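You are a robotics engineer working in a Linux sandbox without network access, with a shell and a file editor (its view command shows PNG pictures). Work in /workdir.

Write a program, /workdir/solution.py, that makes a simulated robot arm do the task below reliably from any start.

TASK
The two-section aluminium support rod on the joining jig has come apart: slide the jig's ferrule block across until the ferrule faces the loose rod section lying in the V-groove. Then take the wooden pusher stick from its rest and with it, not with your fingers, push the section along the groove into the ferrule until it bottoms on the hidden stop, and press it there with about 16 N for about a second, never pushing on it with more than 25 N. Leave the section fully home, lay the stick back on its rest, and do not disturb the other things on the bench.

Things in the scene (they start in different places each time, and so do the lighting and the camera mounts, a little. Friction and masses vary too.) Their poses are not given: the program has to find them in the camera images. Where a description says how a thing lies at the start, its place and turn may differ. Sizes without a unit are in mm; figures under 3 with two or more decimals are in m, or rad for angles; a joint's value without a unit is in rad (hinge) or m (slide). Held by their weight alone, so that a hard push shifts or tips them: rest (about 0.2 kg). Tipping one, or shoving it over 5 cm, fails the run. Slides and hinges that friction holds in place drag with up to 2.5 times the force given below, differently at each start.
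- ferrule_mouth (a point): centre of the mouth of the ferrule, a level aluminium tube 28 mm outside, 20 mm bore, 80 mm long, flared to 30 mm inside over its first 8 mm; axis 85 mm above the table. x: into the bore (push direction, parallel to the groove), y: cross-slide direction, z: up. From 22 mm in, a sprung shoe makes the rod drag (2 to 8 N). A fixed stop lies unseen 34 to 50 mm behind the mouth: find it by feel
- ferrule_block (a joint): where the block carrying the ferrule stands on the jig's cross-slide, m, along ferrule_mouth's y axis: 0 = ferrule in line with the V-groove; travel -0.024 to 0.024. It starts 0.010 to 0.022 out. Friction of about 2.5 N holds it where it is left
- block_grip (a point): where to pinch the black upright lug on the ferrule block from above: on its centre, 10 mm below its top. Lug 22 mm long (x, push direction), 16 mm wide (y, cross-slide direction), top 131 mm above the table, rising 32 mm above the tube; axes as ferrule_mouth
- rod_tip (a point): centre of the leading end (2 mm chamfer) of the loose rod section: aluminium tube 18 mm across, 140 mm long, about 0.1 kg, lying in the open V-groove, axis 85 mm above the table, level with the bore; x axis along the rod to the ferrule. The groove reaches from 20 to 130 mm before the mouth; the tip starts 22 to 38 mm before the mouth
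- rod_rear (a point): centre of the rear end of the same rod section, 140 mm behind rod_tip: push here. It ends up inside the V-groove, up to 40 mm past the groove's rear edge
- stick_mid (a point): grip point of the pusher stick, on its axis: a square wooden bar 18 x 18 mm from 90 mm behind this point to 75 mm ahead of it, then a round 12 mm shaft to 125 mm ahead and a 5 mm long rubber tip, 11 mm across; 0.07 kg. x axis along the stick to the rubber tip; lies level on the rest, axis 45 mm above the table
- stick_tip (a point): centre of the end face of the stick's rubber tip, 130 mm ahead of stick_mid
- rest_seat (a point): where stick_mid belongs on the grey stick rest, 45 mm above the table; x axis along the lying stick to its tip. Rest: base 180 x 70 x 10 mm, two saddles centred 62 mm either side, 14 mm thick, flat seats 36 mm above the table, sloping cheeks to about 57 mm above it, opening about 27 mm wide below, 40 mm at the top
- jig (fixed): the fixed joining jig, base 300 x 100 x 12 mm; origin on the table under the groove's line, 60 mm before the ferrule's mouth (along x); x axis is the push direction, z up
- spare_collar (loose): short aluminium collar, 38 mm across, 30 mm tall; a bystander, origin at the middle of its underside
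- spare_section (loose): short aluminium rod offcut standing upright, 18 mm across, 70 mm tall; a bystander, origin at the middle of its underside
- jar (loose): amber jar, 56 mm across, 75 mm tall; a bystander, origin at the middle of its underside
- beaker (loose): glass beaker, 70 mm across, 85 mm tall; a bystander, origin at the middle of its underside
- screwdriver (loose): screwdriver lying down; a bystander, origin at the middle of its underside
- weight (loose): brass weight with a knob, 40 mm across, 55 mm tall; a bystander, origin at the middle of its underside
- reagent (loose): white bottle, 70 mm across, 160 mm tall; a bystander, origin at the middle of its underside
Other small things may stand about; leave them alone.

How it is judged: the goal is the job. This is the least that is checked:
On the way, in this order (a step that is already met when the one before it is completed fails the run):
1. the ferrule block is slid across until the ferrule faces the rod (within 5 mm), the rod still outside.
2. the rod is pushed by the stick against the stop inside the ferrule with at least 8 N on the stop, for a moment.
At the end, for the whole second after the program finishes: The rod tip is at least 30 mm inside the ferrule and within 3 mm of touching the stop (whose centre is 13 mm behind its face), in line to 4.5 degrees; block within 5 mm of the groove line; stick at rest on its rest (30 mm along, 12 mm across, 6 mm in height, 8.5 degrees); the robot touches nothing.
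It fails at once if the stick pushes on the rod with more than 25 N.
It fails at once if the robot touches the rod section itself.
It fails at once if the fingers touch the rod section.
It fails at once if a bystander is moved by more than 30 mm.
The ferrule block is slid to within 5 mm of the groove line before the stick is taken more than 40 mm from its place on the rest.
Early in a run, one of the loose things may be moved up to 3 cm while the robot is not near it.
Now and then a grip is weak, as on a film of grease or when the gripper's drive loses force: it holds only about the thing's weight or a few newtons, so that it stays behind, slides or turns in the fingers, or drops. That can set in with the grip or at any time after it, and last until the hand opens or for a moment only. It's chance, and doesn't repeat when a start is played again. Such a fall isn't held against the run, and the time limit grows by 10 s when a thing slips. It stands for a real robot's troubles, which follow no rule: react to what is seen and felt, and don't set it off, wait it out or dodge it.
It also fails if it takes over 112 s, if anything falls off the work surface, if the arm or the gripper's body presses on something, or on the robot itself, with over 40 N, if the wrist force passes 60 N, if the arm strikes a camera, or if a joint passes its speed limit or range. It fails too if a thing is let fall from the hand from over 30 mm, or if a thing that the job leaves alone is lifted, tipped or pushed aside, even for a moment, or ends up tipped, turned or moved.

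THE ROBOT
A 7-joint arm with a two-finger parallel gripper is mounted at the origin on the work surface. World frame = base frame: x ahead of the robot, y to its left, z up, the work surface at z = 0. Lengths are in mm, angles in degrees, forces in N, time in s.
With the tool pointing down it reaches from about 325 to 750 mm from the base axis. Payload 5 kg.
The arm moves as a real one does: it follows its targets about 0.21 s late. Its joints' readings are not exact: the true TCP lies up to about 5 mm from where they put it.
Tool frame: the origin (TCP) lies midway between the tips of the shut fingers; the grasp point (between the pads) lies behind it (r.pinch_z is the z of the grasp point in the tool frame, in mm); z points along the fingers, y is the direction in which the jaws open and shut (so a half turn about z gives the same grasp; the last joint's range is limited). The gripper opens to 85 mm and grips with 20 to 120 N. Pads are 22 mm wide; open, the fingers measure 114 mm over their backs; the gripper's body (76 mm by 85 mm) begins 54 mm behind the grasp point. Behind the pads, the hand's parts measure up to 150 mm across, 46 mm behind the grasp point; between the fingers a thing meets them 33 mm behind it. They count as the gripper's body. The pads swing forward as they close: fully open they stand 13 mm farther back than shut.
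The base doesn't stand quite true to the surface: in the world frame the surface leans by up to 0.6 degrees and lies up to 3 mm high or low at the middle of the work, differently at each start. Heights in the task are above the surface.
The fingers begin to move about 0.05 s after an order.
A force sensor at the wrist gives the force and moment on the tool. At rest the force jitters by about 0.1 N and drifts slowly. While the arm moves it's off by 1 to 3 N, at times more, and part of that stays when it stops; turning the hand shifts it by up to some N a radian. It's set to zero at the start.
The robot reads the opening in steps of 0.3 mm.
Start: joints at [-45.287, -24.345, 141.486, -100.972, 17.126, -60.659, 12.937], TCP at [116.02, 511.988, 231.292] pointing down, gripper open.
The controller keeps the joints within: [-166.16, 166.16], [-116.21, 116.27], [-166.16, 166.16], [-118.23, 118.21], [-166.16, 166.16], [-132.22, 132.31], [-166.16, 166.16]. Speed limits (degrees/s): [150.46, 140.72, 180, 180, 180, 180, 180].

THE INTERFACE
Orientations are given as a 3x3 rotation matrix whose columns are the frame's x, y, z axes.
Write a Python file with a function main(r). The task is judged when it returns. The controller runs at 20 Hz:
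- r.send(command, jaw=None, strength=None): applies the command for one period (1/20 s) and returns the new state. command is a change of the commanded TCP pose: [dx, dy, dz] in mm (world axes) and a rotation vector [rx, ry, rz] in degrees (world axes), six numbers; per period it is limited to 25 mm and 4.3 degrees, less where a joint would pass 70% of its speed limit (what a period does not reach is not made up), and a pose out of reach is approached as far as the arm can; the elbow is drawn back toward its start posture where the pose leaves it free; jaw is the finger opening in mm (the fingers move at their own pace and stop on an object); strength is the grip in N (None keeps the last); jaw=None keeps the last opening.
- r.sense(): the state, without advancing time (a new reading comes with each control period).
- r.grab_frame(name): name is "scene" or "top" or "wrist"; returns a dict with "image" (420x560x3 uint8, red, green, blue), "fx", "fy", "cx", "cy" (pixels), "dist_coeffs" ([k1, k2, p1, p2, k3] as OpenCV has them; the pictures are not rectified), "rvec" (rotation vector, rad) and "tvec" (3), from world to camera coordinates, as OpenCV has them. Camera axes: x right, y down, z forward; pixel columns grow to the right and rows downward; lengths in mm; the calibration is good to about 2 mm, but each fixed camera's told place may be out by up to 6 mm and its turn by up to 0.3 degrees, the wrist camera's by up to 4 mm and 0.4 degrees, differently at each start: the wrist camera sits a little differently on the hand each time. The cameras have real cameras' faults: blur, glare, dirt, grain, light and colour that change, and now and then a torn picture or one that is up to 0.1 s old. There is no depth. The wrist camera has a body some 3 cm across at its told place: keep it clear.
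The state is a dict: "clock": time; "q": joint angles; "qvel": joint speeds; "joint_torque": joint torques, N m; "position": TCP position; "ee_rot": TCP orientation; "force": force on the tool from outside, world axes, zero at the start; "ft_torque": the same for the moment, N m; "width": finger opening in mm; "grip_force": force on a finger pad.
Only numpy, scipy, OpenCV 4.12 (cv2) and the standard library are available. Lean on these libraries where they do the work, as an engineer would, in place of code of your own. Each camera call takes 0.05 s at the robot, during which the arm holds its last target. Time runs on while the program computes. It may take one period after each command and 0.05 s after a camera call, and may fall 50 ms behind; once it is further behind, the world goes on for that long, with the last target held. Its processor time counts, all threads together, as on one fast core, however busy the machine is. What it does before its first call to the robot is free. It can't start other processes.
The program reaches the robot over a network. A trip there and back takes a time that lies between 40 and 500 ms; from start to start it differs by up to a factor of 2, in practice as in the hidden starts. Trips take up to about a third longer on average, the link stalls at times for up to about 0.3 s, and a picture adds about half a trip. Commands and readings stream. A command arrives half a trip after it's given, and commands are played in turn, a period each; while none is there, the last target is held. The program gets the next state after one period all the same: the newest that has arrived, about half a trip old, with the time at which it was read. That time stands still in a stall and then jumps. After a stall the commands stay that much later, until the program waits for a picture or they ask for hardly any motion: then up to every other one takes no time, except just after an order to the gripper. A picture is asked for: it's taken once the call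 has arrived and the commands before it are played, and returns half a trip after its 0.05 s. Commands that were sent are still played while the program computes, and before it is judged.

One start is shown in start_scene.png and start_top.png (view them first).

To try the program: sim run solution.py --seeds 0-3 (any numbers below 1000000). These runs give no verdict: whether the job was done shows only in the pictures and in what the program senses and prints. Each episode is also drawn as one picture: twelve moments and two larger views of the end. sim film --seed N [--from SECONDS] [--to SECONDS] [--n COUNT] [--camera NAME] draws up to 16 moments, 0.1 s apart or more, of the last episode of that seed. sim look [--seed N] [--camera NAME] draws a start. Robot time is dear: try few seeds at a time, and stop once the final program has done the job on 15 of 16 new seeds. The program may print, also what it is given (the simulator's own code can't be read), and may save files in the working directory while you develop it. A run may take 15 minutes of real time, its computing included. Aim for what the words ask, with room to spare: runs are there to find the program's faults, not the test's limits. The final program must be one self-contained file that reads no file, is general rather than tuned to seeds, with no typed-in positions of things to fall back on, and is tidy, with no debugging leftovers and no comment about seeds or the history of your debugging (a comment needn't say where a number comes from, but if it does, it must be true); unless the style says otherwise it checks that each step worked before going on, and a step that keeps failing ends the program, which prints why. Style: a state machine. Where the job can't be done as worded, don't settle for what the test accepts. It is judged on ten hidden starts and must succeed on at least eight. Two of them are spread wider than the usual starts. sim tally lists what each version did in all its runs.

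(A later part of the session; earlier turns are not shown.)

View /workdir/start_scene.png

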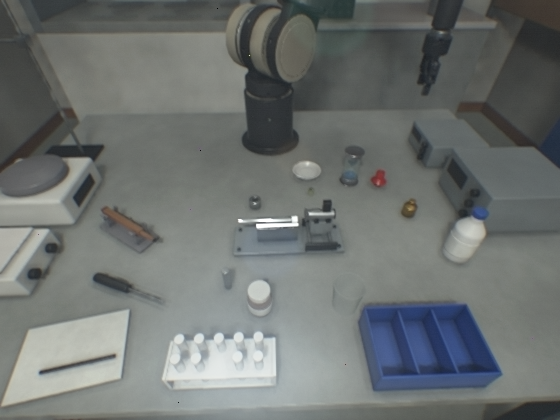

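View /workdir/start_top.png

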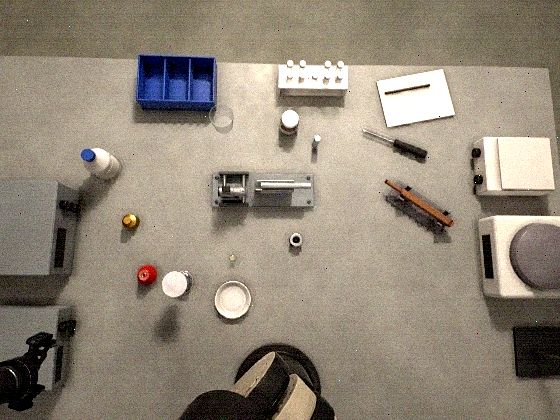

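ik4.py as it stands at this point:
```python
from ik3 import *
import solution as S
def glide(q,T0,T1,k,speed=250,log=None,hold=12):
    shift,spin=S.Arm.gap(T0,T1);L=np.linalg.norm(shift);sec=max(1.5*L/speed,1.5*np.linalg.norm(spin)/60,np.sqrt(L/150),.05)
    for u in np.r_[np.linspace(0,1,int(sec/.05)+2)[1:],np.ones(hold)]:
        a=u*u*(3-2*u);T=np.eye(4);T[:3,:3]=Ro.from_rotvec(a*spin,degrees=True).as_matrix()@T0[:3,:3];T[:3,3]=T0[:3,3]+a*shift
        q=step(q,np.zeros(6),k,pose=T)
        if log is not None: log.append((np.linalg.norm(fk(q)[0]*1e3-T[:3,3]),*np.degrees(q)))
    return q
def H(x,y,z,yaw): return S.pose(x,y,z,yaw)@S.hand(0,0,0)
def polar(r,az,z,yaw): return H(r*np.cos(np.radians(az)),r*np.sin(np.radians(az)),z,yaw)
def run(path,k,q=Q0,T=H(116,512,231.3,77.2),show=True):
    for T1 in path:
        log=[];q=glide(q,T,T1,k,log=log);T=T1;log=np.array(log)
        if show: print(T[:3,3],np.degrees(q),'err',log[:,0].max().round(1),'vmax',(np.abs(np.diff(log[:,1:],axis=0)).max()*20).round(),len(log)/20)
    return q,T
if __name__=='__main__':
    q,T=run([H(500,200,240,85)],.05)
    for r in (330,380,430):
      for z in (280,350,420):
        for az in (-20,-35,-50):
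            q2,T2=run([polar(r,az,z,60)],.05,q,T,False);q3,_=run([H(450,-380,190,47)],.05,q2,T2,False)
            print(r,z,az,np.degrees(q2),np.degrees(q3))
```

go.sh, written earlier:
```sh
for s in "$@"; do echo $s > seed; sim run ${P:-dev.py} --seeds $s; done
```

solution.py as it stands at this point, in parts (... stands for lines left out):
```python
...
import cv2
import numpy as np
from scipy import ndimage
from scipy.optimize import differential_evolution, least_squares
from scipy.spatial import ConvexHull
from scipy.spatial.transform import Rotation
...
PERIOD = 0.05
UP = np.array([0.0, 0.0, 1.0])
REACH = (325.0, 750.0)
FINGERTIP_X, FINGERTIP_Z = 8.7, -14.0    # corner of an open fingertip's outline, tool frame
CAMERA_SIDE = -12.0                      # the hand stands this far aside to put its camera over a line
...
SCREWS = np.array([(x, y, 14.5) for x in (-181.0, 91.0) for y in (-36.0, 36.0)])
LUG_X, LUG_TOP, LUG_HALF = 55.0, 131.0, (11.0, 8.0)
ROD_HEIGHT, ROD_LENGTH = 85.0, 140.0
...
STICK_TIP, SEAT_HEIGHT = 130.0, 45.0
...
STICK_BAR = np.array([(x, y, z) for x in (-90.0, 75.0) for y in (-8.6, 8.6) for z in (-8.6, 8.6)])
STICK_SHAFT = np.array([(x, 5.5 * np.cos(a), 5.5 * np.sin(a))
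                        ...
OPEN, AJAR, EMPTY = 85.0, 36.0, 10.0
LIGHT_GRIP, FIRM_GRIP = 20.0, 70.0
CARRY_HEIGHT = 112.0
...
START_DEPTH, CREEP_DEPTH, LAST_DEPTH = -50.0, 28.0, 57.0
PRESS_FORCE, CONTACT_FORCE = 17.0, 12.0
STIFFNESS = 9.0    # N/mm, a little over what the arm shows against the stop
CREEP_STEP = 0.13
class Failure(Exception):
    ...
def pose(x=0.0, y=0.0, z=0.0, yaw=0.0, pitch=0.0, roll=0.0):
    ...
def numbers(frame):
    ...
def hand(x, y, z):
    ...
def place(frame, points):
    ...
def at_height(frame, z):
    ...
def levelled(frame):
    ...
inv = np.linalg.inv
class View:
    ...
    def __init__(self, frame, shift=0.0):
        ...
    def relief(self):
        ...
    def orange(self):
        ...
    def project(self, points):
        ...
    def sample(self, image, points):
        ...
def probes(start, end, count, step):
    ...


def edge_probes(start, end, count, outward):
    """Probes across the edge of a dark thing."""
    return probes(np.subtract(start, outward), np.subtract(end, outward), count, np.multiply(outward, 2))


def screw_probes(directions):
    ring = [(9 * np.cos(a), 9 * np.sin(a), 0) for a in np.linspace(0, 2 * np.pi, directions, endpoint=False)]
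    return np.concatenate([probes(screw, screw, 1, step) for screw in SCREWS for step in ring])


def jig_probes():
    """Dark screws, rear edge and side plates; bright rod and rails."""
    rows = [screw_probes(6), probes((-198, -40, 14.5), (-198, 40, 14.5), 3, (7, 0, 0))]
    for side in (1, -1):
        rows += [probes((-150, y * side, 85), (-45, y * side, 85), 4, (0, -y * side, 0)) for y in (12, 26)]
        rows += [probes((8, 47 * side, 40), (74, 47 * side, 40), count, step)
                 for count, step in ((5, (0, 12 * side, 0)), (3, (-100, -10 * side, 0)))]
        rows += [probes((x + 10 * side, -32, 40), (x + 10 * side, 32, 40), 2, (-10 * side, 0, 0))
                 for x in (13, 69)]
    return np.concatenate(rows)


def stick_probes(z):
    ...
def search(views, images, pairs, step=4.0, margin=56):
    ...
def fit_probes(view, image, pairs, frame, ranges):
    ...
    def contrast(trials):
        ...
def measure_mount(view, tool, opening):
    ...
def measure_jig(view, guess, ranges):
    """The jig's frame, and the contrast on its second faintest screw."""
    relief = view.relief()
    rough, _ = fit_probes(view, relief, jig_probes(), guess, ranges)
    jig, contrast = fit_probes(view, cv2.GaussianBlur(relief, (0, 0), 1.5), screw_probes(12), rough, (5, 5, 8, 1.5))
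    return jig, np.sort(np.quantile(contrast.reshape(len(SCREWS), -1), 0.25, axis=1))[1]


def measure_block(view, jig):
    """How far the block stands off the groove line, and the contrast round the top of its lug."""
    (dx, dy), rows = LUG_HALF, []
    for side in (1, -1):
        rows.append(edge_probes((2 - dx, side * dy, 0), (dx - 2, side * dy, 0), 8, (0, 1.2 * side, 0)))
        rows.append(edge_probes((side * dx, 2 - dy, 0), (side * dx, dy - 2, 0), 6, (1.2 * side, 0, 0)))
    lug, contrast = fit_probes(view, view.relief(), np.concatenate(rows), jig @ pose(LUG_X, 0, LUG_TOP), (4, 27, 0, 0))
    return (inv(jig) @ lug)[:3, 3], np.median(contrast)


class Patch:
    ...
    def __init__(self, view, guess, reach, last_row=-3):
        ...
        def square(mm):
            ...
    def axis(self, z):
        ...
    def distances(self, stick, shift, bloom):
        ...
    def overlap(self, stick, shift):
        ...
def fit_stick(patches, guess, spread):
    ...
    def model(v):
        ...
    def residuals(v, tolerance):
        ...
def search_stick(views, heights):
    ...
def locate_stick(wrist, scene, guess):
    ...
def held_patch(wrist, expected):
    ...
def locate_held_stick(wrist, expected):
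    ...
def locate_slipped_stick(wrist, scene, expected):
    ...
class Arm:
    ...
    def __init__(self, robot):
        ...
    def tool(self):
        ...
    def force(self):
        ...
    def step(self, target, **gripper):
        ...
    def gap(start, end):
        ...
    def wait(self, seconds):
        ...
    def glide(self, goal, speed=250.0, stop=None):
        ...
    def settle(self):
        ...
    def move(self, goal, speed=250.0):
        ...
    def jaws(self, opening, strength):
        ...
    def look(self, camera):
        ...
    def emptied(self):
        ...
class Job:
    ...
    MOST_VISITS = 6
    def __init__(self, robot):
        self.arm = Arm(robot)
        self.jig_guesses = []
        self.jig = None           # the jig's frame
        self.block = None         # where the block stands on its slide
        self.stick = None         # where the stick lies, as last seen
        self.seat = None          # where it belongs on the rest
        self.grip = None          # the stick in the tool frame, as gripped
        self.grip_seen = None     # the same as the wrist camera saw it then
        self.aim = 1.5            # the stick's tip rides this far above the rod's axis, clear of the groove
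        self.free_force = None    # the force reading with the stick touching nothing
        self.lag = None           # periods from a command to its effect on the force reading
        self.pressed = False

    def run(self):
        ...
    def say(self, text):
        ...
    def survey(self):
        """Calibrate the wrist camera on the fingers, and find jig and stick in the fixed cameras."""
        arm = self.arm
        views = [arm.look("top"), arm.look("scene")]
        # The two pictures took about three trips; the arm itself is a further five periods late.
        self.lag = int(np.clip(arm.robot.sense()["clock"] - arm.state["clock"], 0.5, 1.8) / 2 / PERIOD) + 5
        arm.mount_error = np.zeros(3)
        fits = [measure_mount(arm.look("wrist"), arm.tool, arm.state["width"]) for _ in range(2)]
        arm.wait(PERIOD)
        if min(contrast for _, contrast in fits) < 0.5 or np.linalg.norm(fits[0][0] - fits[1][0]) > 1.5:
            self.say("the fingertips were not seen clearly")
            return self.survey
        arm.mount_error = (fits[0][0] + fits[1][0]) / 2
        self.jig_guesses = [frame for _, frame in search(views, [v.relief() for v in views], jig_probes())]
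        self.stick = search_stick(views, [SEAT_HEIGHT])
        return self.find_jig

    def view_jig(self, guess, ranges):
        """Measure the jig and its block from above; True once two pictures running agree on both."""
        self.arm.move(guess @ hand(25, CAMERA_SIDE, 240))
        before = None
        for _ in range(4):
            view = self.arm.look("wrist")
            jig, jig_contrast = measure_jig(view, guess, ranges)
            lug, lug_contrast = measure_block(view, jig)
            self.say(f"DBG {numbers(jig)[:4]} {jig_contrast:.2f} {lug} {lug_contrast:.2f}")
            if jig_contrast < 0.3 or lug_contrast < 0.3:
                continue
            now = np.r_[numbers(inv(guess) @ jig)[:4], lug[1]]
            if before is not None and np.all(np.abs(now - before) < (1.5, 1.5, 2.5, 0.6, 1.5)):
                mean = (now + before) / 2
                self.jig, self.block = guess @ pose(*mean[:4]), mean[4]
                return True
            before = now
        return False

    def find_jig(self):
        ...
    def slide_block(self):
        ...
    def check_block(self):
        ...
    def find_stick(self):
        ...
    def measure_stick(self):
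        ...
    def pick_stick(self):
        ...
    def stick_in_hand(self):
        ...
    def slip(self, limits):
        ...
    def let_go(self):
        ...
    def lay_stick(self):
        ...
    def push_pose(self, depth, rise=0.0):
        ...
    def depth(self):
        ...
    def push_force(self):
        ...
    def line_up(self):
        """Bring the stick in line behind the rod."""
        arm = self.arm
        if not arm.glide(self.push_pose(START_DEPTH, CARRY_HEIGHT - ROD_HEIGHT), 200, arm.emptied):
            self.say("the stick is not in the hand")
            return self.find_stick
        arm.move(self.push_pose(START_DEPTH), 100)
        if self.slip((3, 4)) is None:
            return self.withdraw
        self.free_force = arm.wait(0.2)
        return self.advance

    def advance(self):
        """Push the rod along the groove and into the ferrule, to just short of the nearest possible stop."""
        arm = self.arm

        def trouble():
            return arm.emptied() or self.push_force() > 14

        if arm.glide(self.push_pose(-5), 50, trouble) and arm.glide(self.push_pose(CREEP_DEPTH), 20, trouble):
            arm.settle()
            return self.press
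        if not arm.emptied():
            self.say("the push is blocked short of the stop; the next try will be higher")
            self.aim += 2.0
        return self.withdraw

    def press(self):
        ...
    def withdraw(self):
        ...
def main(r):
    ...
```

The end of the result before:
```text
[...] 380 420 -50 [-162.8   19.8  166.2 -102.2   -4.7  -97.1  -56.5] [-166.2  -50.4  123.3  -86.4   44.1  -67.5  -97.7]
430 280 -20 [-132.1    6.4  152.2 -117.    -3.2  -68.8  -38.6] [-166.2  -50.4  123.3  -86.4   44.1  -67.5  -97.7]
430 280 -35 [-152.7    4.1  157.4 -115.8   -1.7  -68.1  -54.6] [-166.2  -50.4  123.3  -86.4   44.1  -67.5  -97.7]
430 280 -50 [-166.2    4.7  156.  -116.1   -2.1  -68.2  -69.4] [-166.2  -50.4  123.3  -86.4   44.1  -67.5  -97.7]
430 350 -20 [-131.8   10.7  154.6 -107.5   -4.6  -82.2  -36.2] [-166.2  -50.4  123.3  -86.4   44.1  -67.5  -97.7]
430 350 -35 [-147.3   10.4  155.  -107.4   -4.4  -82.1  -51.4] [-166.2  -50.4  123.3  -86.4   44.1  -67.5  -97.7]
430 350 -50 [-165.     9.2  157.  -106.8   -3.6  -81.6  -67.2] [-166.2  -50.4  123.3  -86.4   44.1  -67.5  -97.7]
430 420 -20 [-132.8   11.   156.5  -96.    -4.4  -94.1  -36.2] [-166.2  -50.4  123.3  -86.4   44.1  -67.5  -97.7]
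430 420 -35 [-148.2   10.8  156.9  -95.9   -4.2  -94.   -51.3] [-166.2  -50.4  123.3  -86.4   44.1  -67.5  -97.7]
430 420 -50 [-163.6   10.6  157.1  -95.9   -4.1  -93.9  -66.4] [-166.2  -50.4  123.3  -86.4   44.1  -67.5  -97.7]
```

```bash
cd /workdir; cat > ik5.py <<'E'
from ik4 import *
q,T=run([H(500,200,240,85),polar(330,-20,420,60),H(450,-380,190,47)],.05)
run([H(420,-400,35,47),H(420,-400,102,47),H(420,-60,102,78),H(420,-60,77,78),H(440,30,77,78),H(420,-400,102,47),H(420,-400,250,47),H(500,200,240,85),H(500,200,240.1,85),H(500,200,240,85),H(500,240,114,85),H(480,100,240,85),H(480,100,240.1,85),H(480,100,240,85),H(450,-380,190,47),H(550,-443,35,55),H(370,-280,190,25),H(370,-280,35,25),H(400,-180,77,77)],.05,q,T)
E
python3 ik5.py
```

```text
[500. 200. 240.] [-103.2  -25.5  143.2  -97.1   16.8  -63.   -50.1] err 0.0 vmax 40.0 3.6
[ 310.1 -112.9  420. ] [-117.4   34.4  166.2 -109.1   -7.6 -104.6  -10.5] err 21.6 vmax 98.0 3.05
[ 450. -380.  190.] [ -87.8   38.6   83.8 -100.2  -39.3  -78.2  -43.2] err 21.1 vmax 124.0 2.9
[ 420. -400.   35.] [ -85.    50.1   70.  -109.   -54.2  -62.8  -39.2] err 0.0 vmax 23.0 1.65
[ 420. -400.  102.] [ -87.3   43.3   74.8 -107.   -45.8  -67.4  -43.2] err 0.0 vmax 18.0 1.3
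[420. -60. 102.] [ -14.5   23.6   17.6 -118.2  -11.   -39.7  -67.8] err 0.0 vmax 112.0 2.65
[420. -60.  77.] [ -11.5   27.3   13.9 -118.2  -10.9  -35.7  -68.3] err 0.0 vmax 13.0 1.05
[440.  30.  77.] [  -5.4   27.3   21.3 -118.2  -16.   -37.2  -51.5] err 0.0 vmax 33.0 1.4
[ 420. -400.  102.] [ -82.8   40.5   67.  -105.   -41.8  -63.7  -47.4] err 0.0 vmax 57.0 3.2
[ 420. -400.  250.] [-92.4  32.   84.6 -95.9 -32.2 -82.1 -50.9] err 0.0 vmax 26.0 1.6
[500. 200. 240.] [ -35.7   28.    93.  -106.4  -28.7  -76.9  -20.2] err 0.0 vmax 41.0 4.25
[500.  200.  240.1] [ -35.6   27.9   92.9 -106.4  -28.7  -76.9  -20.3] err 0.0 vmax 0.0 0.7
[500. 200. 240.] [ -35.5   27.8   92.7 -106.4  -28.6  -76.8  -20.3] err 0.0 vmax 0.0 0.7
[500. 240. 114.] [ -22.4   40.4   79.9 -112.6  -44.1  -66.6   -9.6] err 0.0 vmax 25.0 1.55
[480. 100. 240.] [ -55.1   18.1   99.6 -115.   -19.1  -69.2  -33. ] err 0.0 vmax 43.0 1.75
[480.  100.  240.1] [ -55.2   18.2   99.9 -115.1  -19.2  -69.3  -32.8] err 0.0 vmax 1.0 0.7
[480. 100. 240.] [ -55.3   18.3  100.1 -115.1  -19.3  -69.3  -32.7] err 0.0 vmax 0.0 0.7
[ 450. -380.  190.] [-87.   37.9  82.1 -99.8 -38.5 -77.4 -44.1] err 0.0 vmax 36.0 3.55
[ 550. -443.   35.] [-68.7  62.7  68.  -75.1 -57.3 -78.2 -57.5] err 0.0 vmax 33.0 1.8
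[ 370. -280.  190.] [ -80.1   13.9   64.  -118.2  -15.   -56.5  -33.4] err 0.0 vmax 65.0 2.35
[ 370. -280.   35.] [ -50.4   33.5   26.1 -118.2  -25.9  -33.8  -31.3] err 0.0 vmax 61.0 1.65
[ 400. -180.   77.] [ -32.7   27.3   20.2 -118.2  -15.3  -36.9  -79.3] err 0.0 vmax 56.0 1.9
```

```bash
cd /workdir; cat > ik6.py <<'E'
from ik4 import *
from multiprocessing import Pool
def ev(v):
    out=[]
    for k in (.05,.09):
        T=H(116,512,231.3,77.2);q=Q0;log=[]
        for T1 in (polar(v[0],v[1],v[2],80),polar(v[3],v[4],v[5],80)):
            q=glide(q,T,T1,k,300,log,hold=0);T=T1
        q=glide(q,T,T,k,300,log,hold=30)
        log=np.array(log);out.append((np.degrees(q)[:4],log[:,0].max(),np.abs(np.diff(log[:,1:],axis=0)).max()*20,len(log)/20-1.5))
        if q[1]<.2 or q[2]>2.1: return None
    return v,out
if __name__=='__main__':
    rng=np.random.default_rng(0)
    V=np.round(rng.uniform([280,20,280,540,-30,240],[480,85,560,640,30,380],(900,6)))
    R=[r for r in Pool(4).map(ev,V) if r]
    print(len(R))
    for v,o in sorted(R,key=lambda r:r[1][0][2]+5*r[1][0][1])[:40]: print(v,o[0][0],np.array(o[0][1:]),o[1][0],np.array(o[1][1:]))
E
OMP_NUM_THREADS=1 python3 ik6.py
```

```text
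174
[461.  69. 419. 624. -30. 333.] [-73.   37.1  88.8 -75.2] [ 3.1 72.8  5.5] [-72.6  36.8  87.9 -75. ] [ 14.5 126.    5.5]
[375.  79. 448. 614.  -2. 329.] [-47.2  35.8  89.8 -78.6] [  6.5 105.6   4.8] [-46.7  35.4  88.6 -78.4] [ 13.8 126.    4.8]
[349.  64. 400. 632.  -7. 260.] [-49.5  40.5  84.6 -82.8] [  6.6 126.    4.7] [-49.   40.   83.5 -82.6] [ 14.3 126.    4.7]
[387.  75. 414. 603. -12. 326.] [-59.4  34.2  90.8 -82. ] [ 12.5 103.4   4.9] [-58.9  33.7  89.5 -81.7] [ 12.5 126.    4.9]
[335.  35. 426. 621. -27. 252.] [-71.4  39.5  85.4 -86.7] [15.4 98.   5. ] [-70.8  38.9  83.9 -86.4] [ 15.4 126.    5. ]
[330.  33. 405. 612. -28. 340.] [-73.4  35.3  90.6 -77.5] [ 20.2 100.9   4.9] [-72.9  34.8  89.3 -77.3] [ 20.2 126.    4.9]
[335.  66. 433. 584.   9. 242.] [-41.3  35.1  88.7 -96.8] [ 15.3 126.    4.2] [-40.5  34.3  86.9 -96.4] [ 15.3 126.    4.2]
[330.  39. 397. 576.  26. 331.] [-27.2  30.2  94.8 -87.9] [ 18.5 111.5   3.4] [-26.4  29.4  92.9 -87.5] [ 18.8 126.    3.4]
[389.  78. 428. 611. -12. 355.] [-57.   34.8  91.1 -75.3] [21.8 98.3  5. ] [-56.6  34.5  90.  -75.1] [ 21.8 126.    5. ]
[336.  42. 559. 636. -25. 333.] [-65.6  39.   88.1 -71.7] [ 20.5 105.4   5.6] [-65.2  38.7  87.  -71.5] [ 20.5 126.    5.6]
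[341.  73. 464. 581.   6. 353.] [-45.7  30.4  94.8 -83.4] [ 18.7 116.7   4.4] [-45.1  29.7  93.1 -83.1] [ 18.7 126.    4.4]
[345.  75. 516. 623.  -1. 318.] [-44.6  37.4  88.5 -77.8] [ 24.3 100.2   5.2] [-44.2  37.   87.3 -77.6] [ 24.3 126.    5.2]
[336.  67. 439. 630.  -3. 297.] [-45.7  39.   86.9 -78.8] [ 22.1 111.3   4.8] [-45.2  38.5  85.7 -78.6] [ 22.1 126.    4.8]
[325.  36. 384. 553. -18. 354.] [-76.4  25.8  99.1 -89.5] [ 24.  107.    4.3] [-75.6  24.7  96.8 -89.2] [ 24.  126.    4.3]
[329.  44. 448. 593.  29. 366.] [-19.8  32.1  94.  -78.4] [ 23.  114.2   3.5] [-19.2  31.5  92.4 -78.1] [ 23.  126.    3.5]
[387.  61. 505. 564. -26. 333.] [-81.6  28.   96.  -90.1] [ 25.3 103.1   5.2] [-80.9  27.3  94.4 -89.9] [ 25.3 126.    5.2]
[331.  66. 423. 607.   4. 314.] [-42.9  35.2  90.  -82.7] [ 21.3 126.    4.3] [-42.3  34.7  88.6 -82.4] [ 21.3 126.    4.3]
[368.  70. 420. 558. -12. 320.] [-68.9  27.4  96.3 -93.2] [ 23.1 119.2   4.6] [-68.1  26.6  94.6 -92.9] [ 23.1 126.    4.6]
[463.  74. 487. 611. -30. 301.] [-76.   36.   88.5 -83.3] [ 28.  105.4   5.8] [-75.6  35.6  87.5 -83.1] [ 28.  126.    5.8]
[325.  48. 435. 614. -18. 361.] [-62.2  35.3  91.2 -73.5] [ 29.1 102.4   4.8] [-61.8  34.9  90.  -73.3] [ 29.1 126.    4.8]
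[375.  83. 472. 603.  -6. 311.] [-53.5  34.6  90.  -84.1] [30.8 98.   5.2] [-53.   34.1  88.8 -83.8] [ 30.8 126.    5.2]
[325.  65. 412. 625.  13. 347.] [-29.4  37.2  89.7 -72.7] [ 25.2 126.    4.1] [-29.   36.8  88.5 -72.5] [ 25.2 126.    4.1]
[323.  50. 395. 589.  26. 329.] [-24.5  32.3  93.2 -85.1] [ 26.  125.6   3.4] [-23.7  31.5  91.3 -84.8] [ 26.  126.    3.4]
[320.  23. 438. 618. -19. 369.] [-62.   35.9  91.3 -71. ] [31.9 98.   4.8] [-61.6  35.5  90.1 -70.7] [ 31.9 126.    4.8]
[356.  84. 464. 568.   3. 352.] [-51.6  28.1  96.2 -86.5] [ 30.6 106.6   4.8] [-51.   27.5  94.6 -86.2] [ 30.6 126.    4.8]
[337.  74. 483. 611.  -2. 314.] [-48.   35.8  89.5 -81.6] [ 31.5 105.4   5. ] [-47.5  35.3  88.2 -81.4] [ 31.5 126.    5. ]
[321.  22. 456. 595. -12. 311.] [-61.3  33.7  91.4 -86.1] [ 31.9 105.4   4.6] [-60.6  33.   89.7 -85.8] [ 31.9 126.    4.6]
[330.  83. 464. 550.  16. 244.] [ -40.3   30.3   93.3 -104. ] [ 29.8 118.1   4.5] [ -39.3   29.2   91.2 -103.6] [ 29.8 126.    4.5]
[317.  40. 394. 622. -12. 262.] [-56.3  39.2  86.  -85.4] [ 32.2 106.4   4.6] [-55.7  38.6  84.5 -85.1] [ 32.2 126.    4.6]
[369.  85. 467. 601.  -3. 352.] [-50.3  33.4  92.  -78.5] [ 35.  103.    5.1] [-49.8  32.9  90.9 -78.3] [ 35.  126.    5.1]
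[319.  50. 481. 562.  -9. 287.] [-64.5  29.6  94.3 -96.6] [ 36.8 105.4   4.7] [-63.7  28.7  92.3 -96.3] [ 36.8 126.    4.7]
[348.  74. 407. 635. -11. 346.] [-51.3  38.7  88.6 -69.8] [ 33.9 126.    4.9] [-50.9  38.3  87.7 -69.6] [ 33.9 126.    4.9]
[318.  76. 438. 588.  24. 252.] [-26.   35.2  89.  -94.8] [ 34.2 126.    4.2] [-25.1  34.3  87.1 -94.5] [ 34.2 126.    4.2]
[338.  58. 453. 626. -23. 297.] [-66.4  38.4  87.2 -79.9] [ 39.3 105.4   5.2] [-65.9  37.9  86.  -79.7] [ 39.3 126.    5.2]
[314.  75. 406. 596.  16. 307.] [-33.1  33.9  91.  -86.4] [ 37.4 126.    4.2] [-32.4  33.2  89.4 -86.1] [ 37.4 126.    4.2]
[311.  35. 407. 625.   9. 278.] [-34.9  39.1  86.8 -82.7] [ 41.2 109.3   4.2] [-34.3  38.5  85.2 -82.4] [ 41.2 126.    4.2]
[322.  68. 432. 606.  -3. 301.] [-50.1  35.5  89.4 -84.7] [ 38.3 124.8   4.7] [-49.5  34.9  88.  -84.4] [ 38.3 126.    4.7]
[316.  23. 482. 573.   1. 309.] [-52.7  30.5  94.2 -91.5] [ 44.4 105.4   4.3] [-51.9  29.6  92.2 -91.2] [ 44.4 126.    4.3]
[405.  75. 482. 598. -23. 318.] [-71.4  33.7  90.8 -84.3] [ 45.1 106.8   5.5] [-70.9  33.2  89.6 -84.1] [ 45.1 126.    5.5]
[317.  83. 504. 588.  19. 324.] [-31.5  32.1  92.6 -86. ] [ 45.6 106.3   4.7] [-30.9  31.5  91.1 -85.7] [ 45.6 126.    4.7]
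```

```bash
cd /workdir; cat > ik6.py <<'E'
from ik4 import *
from multiprocessing import Pool
def via(v): return polar(v[0],v[1],v[2],v[1])@S.pose(pitch=v[3],roll=v[4])
def ev(v):
    out=[]
    for k,sp in ((.05,300),(.09,200),(.03,300)):
        T=H(116,512,231.3,77.2);q=Q0;log=[]
        for T1 in (via(v),polar(v[5],v[6],v[7],80)):
            q=glide(q,T,T1,k,sp,log,hold=0);T=T1
        q=glide(q,T,T,k,300,log,hold=30)
        log=np.array(log);out.append((np.degrees(q)[:4],log[:,0].max(),np.abs(np.diff(log[:,1:],axis=0)).max()*20,len(log)/20-1.5))
        if q[1]<.2 or q[2]>2.1: return None
    return v,out
if __name__=='__main__':
    rng=np.random.default_rng(0)
    V=np.round(rng.uniform([300,20,280,-35,-45,560,10,240],[620,85,500,35,45,620,25,300],(1500,8)))
    R=[r for r in Pool(4).map(ev,V) if r]
    print(len(R))
    for v,o in sorted(R,key=lambda r:max(x[2]+5*x[1] for x in r[1]))[:30]: print(v,o[0][0],*[np.array(x[1:]) for x in o])
E
OMP_NUM_THREADS=1 python3 ik6.py
```

```text
20
[487.  48. 412.  14.  44. 593.  17. 283.] [-32.2  34.   89.3 -90. ] [ 0.  63.7  3.4] [ 0.  52.2  5. ] [ 0.  64.2  3.4]
[522.  60. 462.  20.  37. 613.  23. 247.] [-22.2  38.2  84.7 -89.1] [ 0.  61.9  3.7] [ 0.  66.6  5.5] [ 0.  62.2  3.7]
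[587.  41. 489.  28.  43. 618.  15. 296.] [-29.7  37.2  87.5 -82.1] [ 0.  72.4  4. ] [ 0.  60.2  6. ] [ 0.  73.4  4. ]
[522.  34. 407.  14.  43. 615.  20. 279.] [-25.5  37.5  87.3 -85.2] [ 0.  78.2  3.8] [ 0.  63.8  4.9] [ 0.  79.6  3.8]
[483.  57. 413.  14.  41. 569.  11. 258.] [-41.7  31.5  90.2 -98.2] [ 0.  55.3  3.7] [ 0.  87.   5.4] [ 0.  55.3  3.7]
[480.  23. 360.   1.  42. 598.  23. 283.] [-25.6  35.1  89.5 -88.9] [ 0.  84.5  4.2] [ 0.  89.5  5.5] [ 0.  86.6  4.2]
[532.  25. 403.  13.  44. 608.  23. 260.] [-23.5  37.2  86.8 -89.1] [ 0.  93.2  4.3] [ 0.  72.   5.5] [ 0.  94.2  4.3]
[479.  51. 397.  27.  44. 590.  16. 265.] [-33.2  34.1  87.9 -92.7] [ 5.  98.   3.4] [ 0.  80.7  5. ] [ 5.2 98.   3.4]
[375.  27. 438. -16.  41. 589.  25. 284.] [-25.6  34.1  91.4 -91.1] [ 0.  75.1  4.2] [  0.7 126.    5.5] [ 0.  77.3  4.2]
[569.  34. 462.  17.  43. 605.  12. 296.] [-35.4  35.6  89.6 -85.6] [ 0.  62.2  4. ] [  1.  126.    5.8] [ 0. 63.  4.]
[511.  25. 361.  13.  43. 590.  18. 292.] [-31.9  33.3  90.3 -89.7] [  4.5 106.5   4.2] [ 0.  94.5  5.3] [  4.9 106.5   4.2]
[523.  27. 371.  21.  41. 574.  14. 240.] [-37.4  33.3  88.5 -99. ] [ 17.  113.5   4. ] [  0.8 110.3   5.2] [ 17.2 113.5   4. ]
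[317.  81. 480.  -6. -43. 610.  20. 278.] [-28.3  39.2  92.9 -87.5] [ 19.  126.    4.7] [ 19.  126.    6.8] [ 19.  126.    4.7]
[383.  25. 421.  17.  -4. 574.  13. 281.] [-39.7  31.4  91.6 -94.6] [ 19.2 126.    4. ] [ 77.5 126.    5.5] [ 18.6 126.    4. ]
[383.  30. 437.  24.  16. 582.  19. 274.] [-32.6  33.4  91.4 -93.9] [ 79.3 126.    3.7] [ 82.2 126.    5.5] [ 79.3 126.    3.7]
[394.  33. 460.  19. -10. 586.  15. 290.] [-35.5  32.6  90.3 -90.8] [ 19.3 126.    3.8] [ 87.6 126.    5.6] [ 19.3 126.    3.8]
[350.  50. 480.  15. -13. 571.  21. 273.] [-33.8  33.6  95.9 -96.9] [112.1 126.    3.8] [125.9 126.    5.7] [112.1 126.    3.8]
[379.  36. 498.  28.   5. 590.  13. 267.] [-37.5  35.4  91.2 -93. ] [179.4 126.    4.2] [143.5 126.    6.2] [179.4 126.    4.2]
[320.  46. 447.  12. -10. 584.  20. 298.] [-32.   33.3  93.7 -90.7] [118.6 126.    3.8] [208.3 126.    5.7] [118.6 126.    3.8]
[328.  38. 492.  32.   9. 605.  14. 272.] [-33.6  36.9  89.  -88.7] [180.6 126.    4.2] [224.9 126.    6.3] [243.  126.    4.2]
```

```bash
cd /workdir; cat > ik7.py <<'E'
from ik6 import *
import itertools
def ev2(v):
    r=ev(v)
    return max(x[2]+5*x[1] for x in r[1]) if r else 999
if __name__=='__main__':
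    rs=(420,460,500,540);zs=(380,420,460)
    for pitch,roll in ((10,40),(10,50),(20,50),(10,60)):
        V=[(r,50,z,pitch,roll,600,18,280) for z in zs for r in rs]
        print(pitch,roll,np.array(Pool(4).map(ev2,V)).reshape(3,4).round().tolist())
    q,T=run([via((480,50,420,10,50)),polar(600,18,280,80)],.05)
    for z in (240,210):
      for r in (500,470,440,410):
        q1,T1=run([polar(r,12,z,85)],.05,q,T,False);q1=glide(q1,T1,T1,.05,hold=150);a=np.degrees(q1)
        q1,T1=run([polar(r+10,16,114,85),polar(r,12,z,85)],.05,q1,T1,False);q1=glide(q1,T1,T1,.05,hold=150)
        print(z,r,a,np.degrees(run([H(450,-380,190,47)],.05,q1,T1,False)[0]))
E
OMP_NUM_THREADS=1 python3 ik7.py
```

```text
10 40 [[999.0, 69.0, 999.0, 999.0], [999.0, 75.0, 999.0, 999.0], [999.0, 77.0, 999.0, 999.0]]
10 50 [[79.0, 999.0, 999.0, 999.0], [85.0, 999.0, 999.0, 999.0], [86.0, 62.0, 999.0, 999.0]]
20 50 [[140.0, 93.0, 999.0, 999.0], [121.0, 98.0, 62.0, 999.0], [114.0, 95.0, 66.0, 999.0]]
10 60 [[999.0, 999.0, 999.0, 999.0], [74.0, 999.0, 999.0, 999.0], [65.0, 999.0, 999.0, 999.0]]
[308.5 367.7 420. ] [-110.1  -19.4  143.5  -86.5   61.5  -89.3  -28. ] err 0.0 vmax 77.0 2.45
[570.6 185.4 280. ] [-115.9  -33.   146.3  -78.1   18.3  -74.3  -50.3] err 0.0 vmax 32.0 2.7
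240 500 [-105.8  -18.4  140.1 -106.2   13.5  -60.2  -56. ] [-166.2  -50.4  123.3  -86.4   44.1  -67.5  -97.7]
240 470 [ -99.1  -10.6  138.2 -113.4    8.2  -59.   -49.7] [-166.2  -50.4  123.3  -86.4   44.1  -67.5  -97.7]
240 440 [-107.5   -2.4  156.  -118.2    1.1  -59.6  -37.1] [-166.2  -50.4  123.3  -86.4   44.1  -67.5  -97.7]
240 410 [-114.6   -0.5  166.2 -118.2    0.4  -61.5  -33.6] [-166.2  -50.4  123.3  -86.4   44.1  -67.5  -97.7]
210 500 [-107.9  -21.7  142.  -108.2   16.   -55.5  -58.1] [-166.2  -50.4  123.3  -86.4   44.1  -67.5  -97.7]
210 470 [-101.4  -15.7  139.  -115.2   12.7  -53.5  -54. ] [-166.2  -50.4  123.3  -86.4   44.1  -67.5  -97.7]
210 440 [-117.6   -7.8  166.2 -118.2    2.3  -54.3  -37.7] [-166.2  -50.4  123.3  -86.4   44.1  -67.5  -97.7]
210 410 [-116.9   -5.7  166.2 -118.2    2.1  -56.7  -36.8] [-166.2  -50.4  123.3  -86.4   44.1  -67.5  -97.7]
```

```bash
cd /workdir; cat > ik8.py <<'E'
from ik4 import *
from scipy.optimize import least_squares
def manifold(T,q3s):
    out=[]
    for q3 in q3s:
        sols=[]
        az=np.arctan2(T[1,3],T[0,3])
        for q2 in (-.8,-.1,.1,.8):
            def full(x): return np.r_[x[0],x[1],np.radians(q3),x[2:]]
            def res(x):
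                p,R,_,_=fk(full(x));return np.r_[p-T[:3,3]/1e3,cv2.Rodrigues(R@T[:3,:3].T)[0].ravel()]
            s=least_squares(res,[az-np.radians(q3)+q2*np.sin(np.radians(q3)),q2,-1.7,-q2*np.sin(np.radians(q3)),-1.2,-.5],method='lm',max_nfev=150)
            q=full(s.x)
            if s.cost<1e-10 and q[3]<0 and q[5]<0 and not any(abs(q[1]-o[1])<.01 for o in sols): sols.append(q)
        out.append(' '.join('%d/%d/%d'%(np.degrees(q[1]),np.degrees(q[3]),np.degrees(np.linalg.norm(WN*(q-Q0)))) for q in sorted(sols,key=lambda q:q[1])))
    return out
for z in (420,240):
  for r in (330,380,430,480,530,600):
    print(z,r,' | '.join('%d: %s'%(a,b) for a,b in zip(range(60,181,15),manifold(polar(r,20,z,80),range(60,181,15)))))
E
OMP_NUM_THREADS=1 python3 ik8.py
```

```text
420 330 60: -29/-101/88 | 75:  | 90:  | 105:  | 120:  | 135:  | 150:  | 165:  | 180: 21/-105/72
420 380 60: -14/-97/87 | 75:  | 90:  | 105:  | 120:  | 135:  | 150:  | 165: 21/-102/67 | 180: 10/-97/63 73/-97/142
420 430 60: -3/-91/90 | 75: -10/-92/74 | 90:  | 105:  | 120:  | 135:  | 150: 17/-98/62 41/-100/94 | 165: 6/-93/53 65/-97/131 | 180: 1/-89/59
420 480 60: -67/-71/129 5/-83/97 | 75: 3/-86/82 | 90: 0/-88/68 | 105:  | 120:  | 135: 2/-89/46 32/-93/85 | 150: -1/-87/44 55/-92/120 | 165: -4/-84/49 | 180: -7/-80/58
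420 530 60: -68/-59/137 15/-74/105 | 75: -60/-63/112 14/-78/93 | 90: 15/-81/84 | 105: 20/-83/81 | 120: -23/-75/45 31/-84/91 | 135: -17/-76/40 | 150: -14/-75/43 | 165: -14/-73/51 | 180: -15/-70/62
420 600 60: -68/-39/152 28/-56/124 | 75: -64/-43/129 28/-61/115 | 90: -57/-47/107 31/-65/110 | 105: -49/-51/86 37/-67/112 | 120: -41/-54/69 46/-68/123 | 135: -34/-55/60 56/-68/142 | 150: -30/-55/59 | 165: -28/-54/65 | 180: -28/-52/75
240 330 60: -13/-129/87 | 75: -22/-129/72 | 90:  | 105:  | 120:  | 135:  | 150:  | 165: 40/-138/85 53/-139/99 | 180: 16/-133/67
240 380 60: -4/-123/87 | 75: -9/-125/72 | 90: -41/-120/64 -23/-123/57 | 105:  | 120:  | 135:  | 150:  | 165: 11/-128/54 | 180: 4/-124/56
240 430 60: -89/-103/136 4/-116/90 | 75: -75/-106/108 1/-119/75 | 90: -2/-120/61 | 105: -21/-117/40 | 120:  | 135: 12/-124/52 32/-126/76 | 150: 1/-121/38 | 165: -1/-118/40 | 180: -4/-115/48
240 480 60: -90/-94/139 12/-109/94 | 75: -78/-97/112 11/-112/82 | 90: -62/-100/82 12/-115/71 | 105: -43/-104/50 17/-117/67 | 120: -24/-108/24 32/-119/80 | 135: -14/-110/16 59/-119/112 | 150: -11/-110/20 | 165: -11/-108/30 | 180: -12/-105/43
240 530 60: -90/-84/143 20/-100/99 | 75: -80/-87/117 21/-104/89 | 90: -67/-90/89 24/-107/84 | 105: -51/-93/59 33/-109/87 | 120: -37/-96/31 50/-110/104 | 135: -27/-98/8 70/-110/131 | 150: -21/-98/10 | 165: -20/-97/26 | 180: -20/-95/42
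240 600 60: -89/-68/148 30/-86/110 | 75: -81/-71/124 33/-90/103 | 90: -71/-74/99 38/-93/102 | 105: -60/-77/73 48/-95/110 | 120: -49/-79/48 62/-96/127 | 135: -40/-81/29 77/-95/150 | 150: -34/-82/24 | 165: -31/-81/33 | 180: -30/-79/48
```

```bash
cd /workdir; cat > ik9.py <<'E'
from ik4 import *
from multiprocessing import Pool
def via(v): return polar(v[0],v[1],v[2],80)@S.pose(pitch=v[3],roll=v[4])
def sim(v,k,hold,sp):
    T=H(116,512,231.3,77.2);q=Q0;log=[]
    for T1,h in ((via(v[:5]),hold),(via(v[5:]),0),(polar(550,20,240,85),20)):
        q=glide(q,T,T1,k,sp,log,hold=h);T=T1
    log=np.array(log);vm=np.abs(np.diff(log[:,1:],axis=0)).max()*20
    marg=(np.degrees(LIM)-np.abs(log[:,1:])).min()
    return vm+5*log[:,0].max()+(300 if q[1]<.2 else 0)+3*max(0,3-marg),len(log)/20-1
def ev(v):
    r=[sim(v,*a) for a in ((.05,0,300),(.12,15,260))]
    return max(x[0] for x in r)+6*r[0][1]
if __name__=='__main__':
    rng=np.random.default_rng(1);lo=np.array([300,10,280,-40,-50,450,-10,260,-40,-50]);hi=np.array([650,85,560,40,55,700,60,520,40,55])
    m=np.array([470,50,420,14,42,590,20,330,5,10.]);C=np.diag([30,12,35,12,10,40,12,60,15,20.])**2
    with Pool(4) as P:
        for it in range(14):
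            V=np.clip(rng.multivariate_normal(m,C,100),lo,hi);c=np.array(P.map(ev,V));E=V[np.argsort(c)[:18]]
            C=.5*C+.5*(E-m).T@(E-m)/len(E);m=E.mean(0);print(it,m,np.sort(c)[[0,17,50]],(c<300).mean(),flush=True)
    print(np.sqrt(np.diag(C)))
E
time OMP_NUM_THREADS=1 python3 ik9.py
```

```text
0 [464.8  49.5 428.1  11.3  35.2 592.6  19.9 342.4   8.5   6.4] [ 89.7 401.8 427.4] 0.06
1 [451.8  49.5 433.3  15.6  30.6 602.9  21.9 334.8   9.9   6.4] [102.3 386.1 408.3] 0.09
2 [436.5  44.7 432.2  30.7  35.1 604.5  24.3 334.5  10.1  12.4] [107.3 239.1 401.6] 0.21
3 [428.2  42.8 450.2  31.5  38.9 595.7  27.6 331.7  11.9  13.1] [100.  127.3 308.6] 0.5
4 [429.6  42.7 474.9  32.   42.6 600.2  32.3 322.2   9.6  14. ] [ 95.9 114.1 146. ] 0.68
5 [431.5  45.4 475.4  31.1  44.1 604.5  35.9 328.6  11.   16. ] [100.1 112.4 129. ] 0.74
6 [436.9  50.6 481.2  30.2  42.9 614.1  36.5 314.3   8.9  12.6] [ 94.3 107.8 119.3] 0.87
7 [437.1  52.8 485.3  29.2  43.6 611.4  36.8 308.9   8.6  10.5] [ 86.9 103.7 114.9] 0.83
8 [445.5  57.8 487.3  27.1  42.1 607.5  37.7 302.3   8.   11.7] [ 84.3  99.6 108.3] 0.85
9 [449.3  61.4 496.7  26.5  43.  602.   38.4 315.4   9.1  10.7] [ 84.5  94.8 102.5] 0.8
10 [447.   63.1 501.7  24.7  42.8 602.2  39.  313.7   9.2   9.7] [ 83.4  93.1 101.5] 0.83
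11 [452.5  66.4 511.2  24.3  43.3 603.1  38.3 320.3   8.1   8.2] [82.6 90.9 95.5] 0.88
12 [449.7  68.3 519.9  21.4  42.9 606.1  41.1 304.4  10.1   5.8] [78.7 86.1 91.3] 0.84
13 [448.6  71.5 530.6  19.7  44.3 609.2  41.6 294.7   8.2   4.9] [78.4 83.3 88.7] 0.78
[16.4  4.2 21.1  3.3  3.5 24.4  5.4 24.7  5.1  8.8]

real	1m52.542s
user	6m46.910s
sys	0m0.186s
```

```bash
cd /workdir; cat > ik10.py <<'E'
from ik4 import *
from multiprocessing import Pool
def path(T0,T1,speed):
    shift,spin=S.Arm.gap(T0,T1);L=np.linalg.norm(shift);sec=max(1.5*L/speed,1.5*np.linalg.norm(spin)/60,np.sqrt(L/150),.05);out=[]
    for u in np.linspace(0,1,int(sec/.05)+2)[1:]:
        a=u*u*(3-2*u);T=np.eye(4);T[:3,:3]=Ro.from_rotvec(a*spin,degrees=True).as_matrix()@T0[:3,:3];T[:3,3]=T0[:3,3]+a*shift;out.append(T)
    return out
def sim(a):
    v1,v2,k,at,start=a
    T=H(116,512,231.3,77.2);q=Q0
    if start: q,T=run([H(500,200,240,85)],.05,show=False)
    P=path(T,v1,300)+path(v1,v2,300);P+= [v2]*10
    if at: i=int(at*len(P));P[i:i]=[P[i-1]]*7
    log=[]
    for T in P: q=step(q,np.zeros(6),k,pose=T);log.append(np.degrees(q))
    return int(np.abs(np.diff(log,axis=0)).max()*20)*(1 if q[1]>0 else -1)
if __name__=='__main__':
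  with Pool(4) as P:
    for v1 in (S.pose(170,415,520,80)@S.hand(0,0,0)@S.pose(pitch=21,roll=43),S.pose(160,410,530,80)@S.hand(0,0,0)@S.pose(pitch=22,roll=42),S.pose(150,410,530,80)@S.hand(0,0,0)@S.pose(pitch=22,roll=42)):
      for v2 in (H(465,390,300,80),H(500,340,300,80)):
        print(S.numbers(v1),v2[:3,3],P.map(sim,[(v1,v2,k,0,s) for s in (0,1) for k in (.02,.035,.05,.08,.15)]),P.map(sim,[(v1,v2,.07,at,0) for at in np.arange(.3,.85,.05)]))
E
OMP_NUM_THREADS=1 python3 ik10.py
```

```text
[ 170.  415.  520.   80.  -21. -137.] [465. 390. 300.] [55, 55, 55, 55, 65, -27, -27, -27, -27, -27] [55, 55, 55, 55, 55, 55, 55, 55, 55, 55, 55]
[ 170.  415.  520.   80.  -21. -137.] [500. 340. 300.] [55, 55, 55, 55, 65, -27, -27, -27, -27, -27] [55, 55, 55, 55, 55, 55, 55, 55, 55, 55, 55]
[ 160.  410.  530.   80.  -22. -138.] [465. 390. 300.] [65, 65, 65, 65, 72, -26, -26, -26, -26, -26] [65, 65, 65, 65, 65, 65, 65, 65, 65, 65, 65]
[ 160.  410.  530.   80.  -22. -138.] [500. 340. 300.] [65, 65, 65, 65, 64, -26, -26, -26, -26, -26] [65, 65, 65, 65, 65, 65, 65, 65, 65, 65, 65]
[ 150.  410.  530.   80.  -22. -138.] [465. 390. 300.] [68, 68, 68, 68, -82, -26, -27, -27, -27, -28] [68, 68, 68, 68, 68, 68, 68, 68, 68, 68, 68]
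[ 150.  410.  530.   80.  -22. -138.] [500. 340. 300.] [68, 68, 68, 68, -82, -25, -25, -25, -26, -27] [68, 68, 68, 68, 68, 68, 68, 68, 68, 68, 68]
```

```bash
cd /workdir; python3 - <<'E'
s=open('solution.py').read()
s=s.replace('''        self.stick = search_stick(views, [SEAT_HEIGHT])
        return self.find_jig
''','''        self.stick = search_stick(views, [SEAT_HEIGHT])
        return self.find_jig if arm.state["q"][1] > 0 else self.turn_shoulder

    def turn_shoulder(self):
        """Bring joint 2 to its positive side: on the other, joint 1 runs out before the robot's right.

        The controller takes only tool poses, so the hand sweeps up and tilts, which leads the upper
        arm over the vertical, and comes down again farther out.
        """
        arm = self.arm
        arm.glide(self.home)
        arm.glide(pose(170, 415, 520, 80) @ hand(0, 0, 0) @ pose(pitch=21, roll=43), 300)
        arm.glide(pose(500, 340, 300, 80) @ hand(0, 0, 0), 300)
        return self.find_jig if arm.state["q"][1] > 0 else self.turn_shoulder
''')
s=s.replace('''        self.jig_guesses = []
''','''        self.home = self.arm.target
        self.jig_guesses = []
''')
s=s.replace("hand(25, CAMERA_SIDE, 240)","hand(3, CAMERA_SIDE, 215)")
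s=s.replace('''def screw_probes(directions):''','''def screw_probes(screws, directions):''').replace("for screw in SCREWS for","for screw in screws for").replace("screw_probes(6)","screw_probes(SCREWS, 6)").replace("screw_probes(12)","screw_probes(SCREWS, 12)")
s=s.replace('''def measure_block''','''def measure_jig_rear(view, jig):
    """How far the jig's rear screws stand from where they were expected, and the contrast on the fainter."""
    relief = cv2.GaussianBlur(view.relief(), (0, 0), 2.0)
    seen, contrast = fit_probes(view, relief, screw_probes(SCREWS[:2], 12), jig, (8, 8, 10, 0))
    return (inv(jig) @ seen)[:3, 3], np.quantile(contrast.reshape(2, -1), 0.25, axis=1).min()


def measure_block''')
s=s.replace('''        self.free_force = arm.wait(0.2)
        return self.advance
''','''        self.free_force = arm.wait(0.2)
        return self.sight

    def sight(self):
        """Start the rod moving, and correct the aim on the jig's rear before the stick enters the groove."""
        arm = self.arm
        arm.move(self.push_pose(-4), 50)
        for _ in range(2):
            self.say(f"DBG rear {measure_jig_rear(arm.look('wrist'), self.jig)} q {arm.state['q']}")
        return self.advance
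''')
s=s.replace("if arm.glide(self.push_pose(-5), 50, trouble) and arm.glide","if arm.glide")
open('solution.py','w').write(s)
E
bash go.sh 2
```

```text
seed 2: ran (30.14 s, 4.7 s of it while the program computed)
  peaks (forces smoothed over 0.04 s; joint_speed as a share of its limit): {'wrist_N': 13.0, 'joint_speed': 0.38}
  printed:
       0.0 s  survey
       1.2 s  turn_shoulder
       5.7 s  find_jig
       7.5 s  DBG [489.05 252.53  -1.14  78.24] 1.85 [ 52.29  18.09 131.  ] 0.55
       7.5 s  DBG [489.1  252.82  -0.95  78.25] 1.89 [ 52.24  17.98 131.  ] 0.55
       7.5 s  slide_block
      14.1 s  check_block
      16.1 s  DBG [488.83 252.58  -1.29  78.21] 1.93 [ 57.48 -27.   131.  ] 0.19
      16.1 s  DBG [488.95 252.53  -1.4   78.15] 1.90 [ 57.56 -26.99 131.  ] 0.19
      16.1 s  DBG [488.93 252.57  -1.38  78.16] 1.91 [ 57.56 -27.   131.  ] 0.19
      16.1 s  DBG [488.94 252.55  -1.45  78.15] 1.84 [ 57.58 -27.   131.  ] 0.18
      16.1 s  check_block
      18.1 s  DBG [488.9  252.55  -1.15  78.22] 1.92 [ 57.5 -27.  131. ] 0.18
      18.1 s  DBG [488.95 252.5   -1.37  78.14] 1.89 [ 57.57 -26.99 131.  ] 0.19
      18.1 s  DBG [488.93 252.53  -1.36  78.15] 1.90 [ 57.57 -27.   131.  ] 0.19
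      18.1 s  DBG [488.9  252.53  -1.33  78.16] 1.91 [ 57.58 -26.99 131.  ] 0.19
      18.1 s  check_block
      20.2 s  DBG [488.97 252.59  -1.25  78.18] 2.05 [ 57.08 -26.99 131.  ] 0.20
      20.2 s  DBG [488.96 252.48  -1.49  78.14] 1.90 [ 57.61 -27.   131.  ] 0.19
      20.2 s  DBG [488.95 252.53  -1.33  78.15] 1.90 [ 57.57 -26.99 131.  ] 0.19
      20.2 s  DBG [488.95 252.53  -1.34  78.16] 2.43 [ 57.   -26.99 131.  ] 0.23
      20.2 s  check_block
      22.2 s  DBG [488.91 252.48  -1.49  78.18] 1.78 [ 57.68 -26.99 131.  ] 0.18
      22.2 s  DBG [488.89 252.54  -1.33  78.17] 1.91 [ 57.56 -27.   131.  ] 0.19
      22.2 s  DBG [488.94 252.5   -1.43  78.15] 1.91 [ 57.55 -26.99 131.  ] 0.19
      22.2 s  DBG [488.96 252.51  -1.36  78.16] 1.90 [ 57.57 -26.99 131.  ] 0.19
      22.2 s  check_block
      24.5 s  DBG [488.95 252.53  -1.36  78.17] 1.91 [ 57.16 -26.99 131.  ] 0.19
      24.5 s  DBG [488.93 252.52  -1.39  78.16] 1.91 [ 57.53 -27.   131.  ] 0.19
      24.5 s  DBG [488.95 252.52  -1.32  78.16] 1.90 [ 57.57 -26.99 131.  ] 0.20
      24.5 s  DBG [488.91 252.55  -1.34  78.17] 1.91 [ 57.52 -26.99 131.  ] 0.19
      24.5 s  check_block
      26.8 s  DBG [488.93 252.51  -1.45  78.16] 1.92 [ 57.26 -26.99 131.  ] 0.19
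      26.8 s  DBG [488.86 252.53  -1.38  78.18] 1.91 [ 57.57 -27.   131.  ] 0.19
      26.8 s  DBG [488.96 252.53  -1.44  78.15] 1.90 [ 57.56 -27.   131.  ] 0.19
      26.8 s  DBG [488.89 252.55  -1.37  78.17] 1.91 [ 57.55 -26.99 131.  ] 0.19
    STOP step 'check_block' keeps failing
    mount [ 2.36 -0.72 -1.14] lag 10
seed 2 drawn, picture: /workdir/pics/film_22_2.png
1 run
```

```bash
cd /workdir; python3 - <<'E'
import pickle,cv2,numpy as np
ims=[]
for s,i in ((2,4),(2,7),(1,3),(1,4),(0,3)):
    f=pickle.load(open(f'd/run_{s}.pkl','rb'))[0][i][1]['image'][40:300,200:360,::-1];ims.append(cv2.resize(cv2.normalize(f,None,0,255,cv2.NORM_MINMAX),None,fx=2.5,fy=2.5,interpolation=cv2.INTER_CUBIC))
cv2.imwrite('m.png',np.hstack(ims))
E
```

View /workdir/m.png

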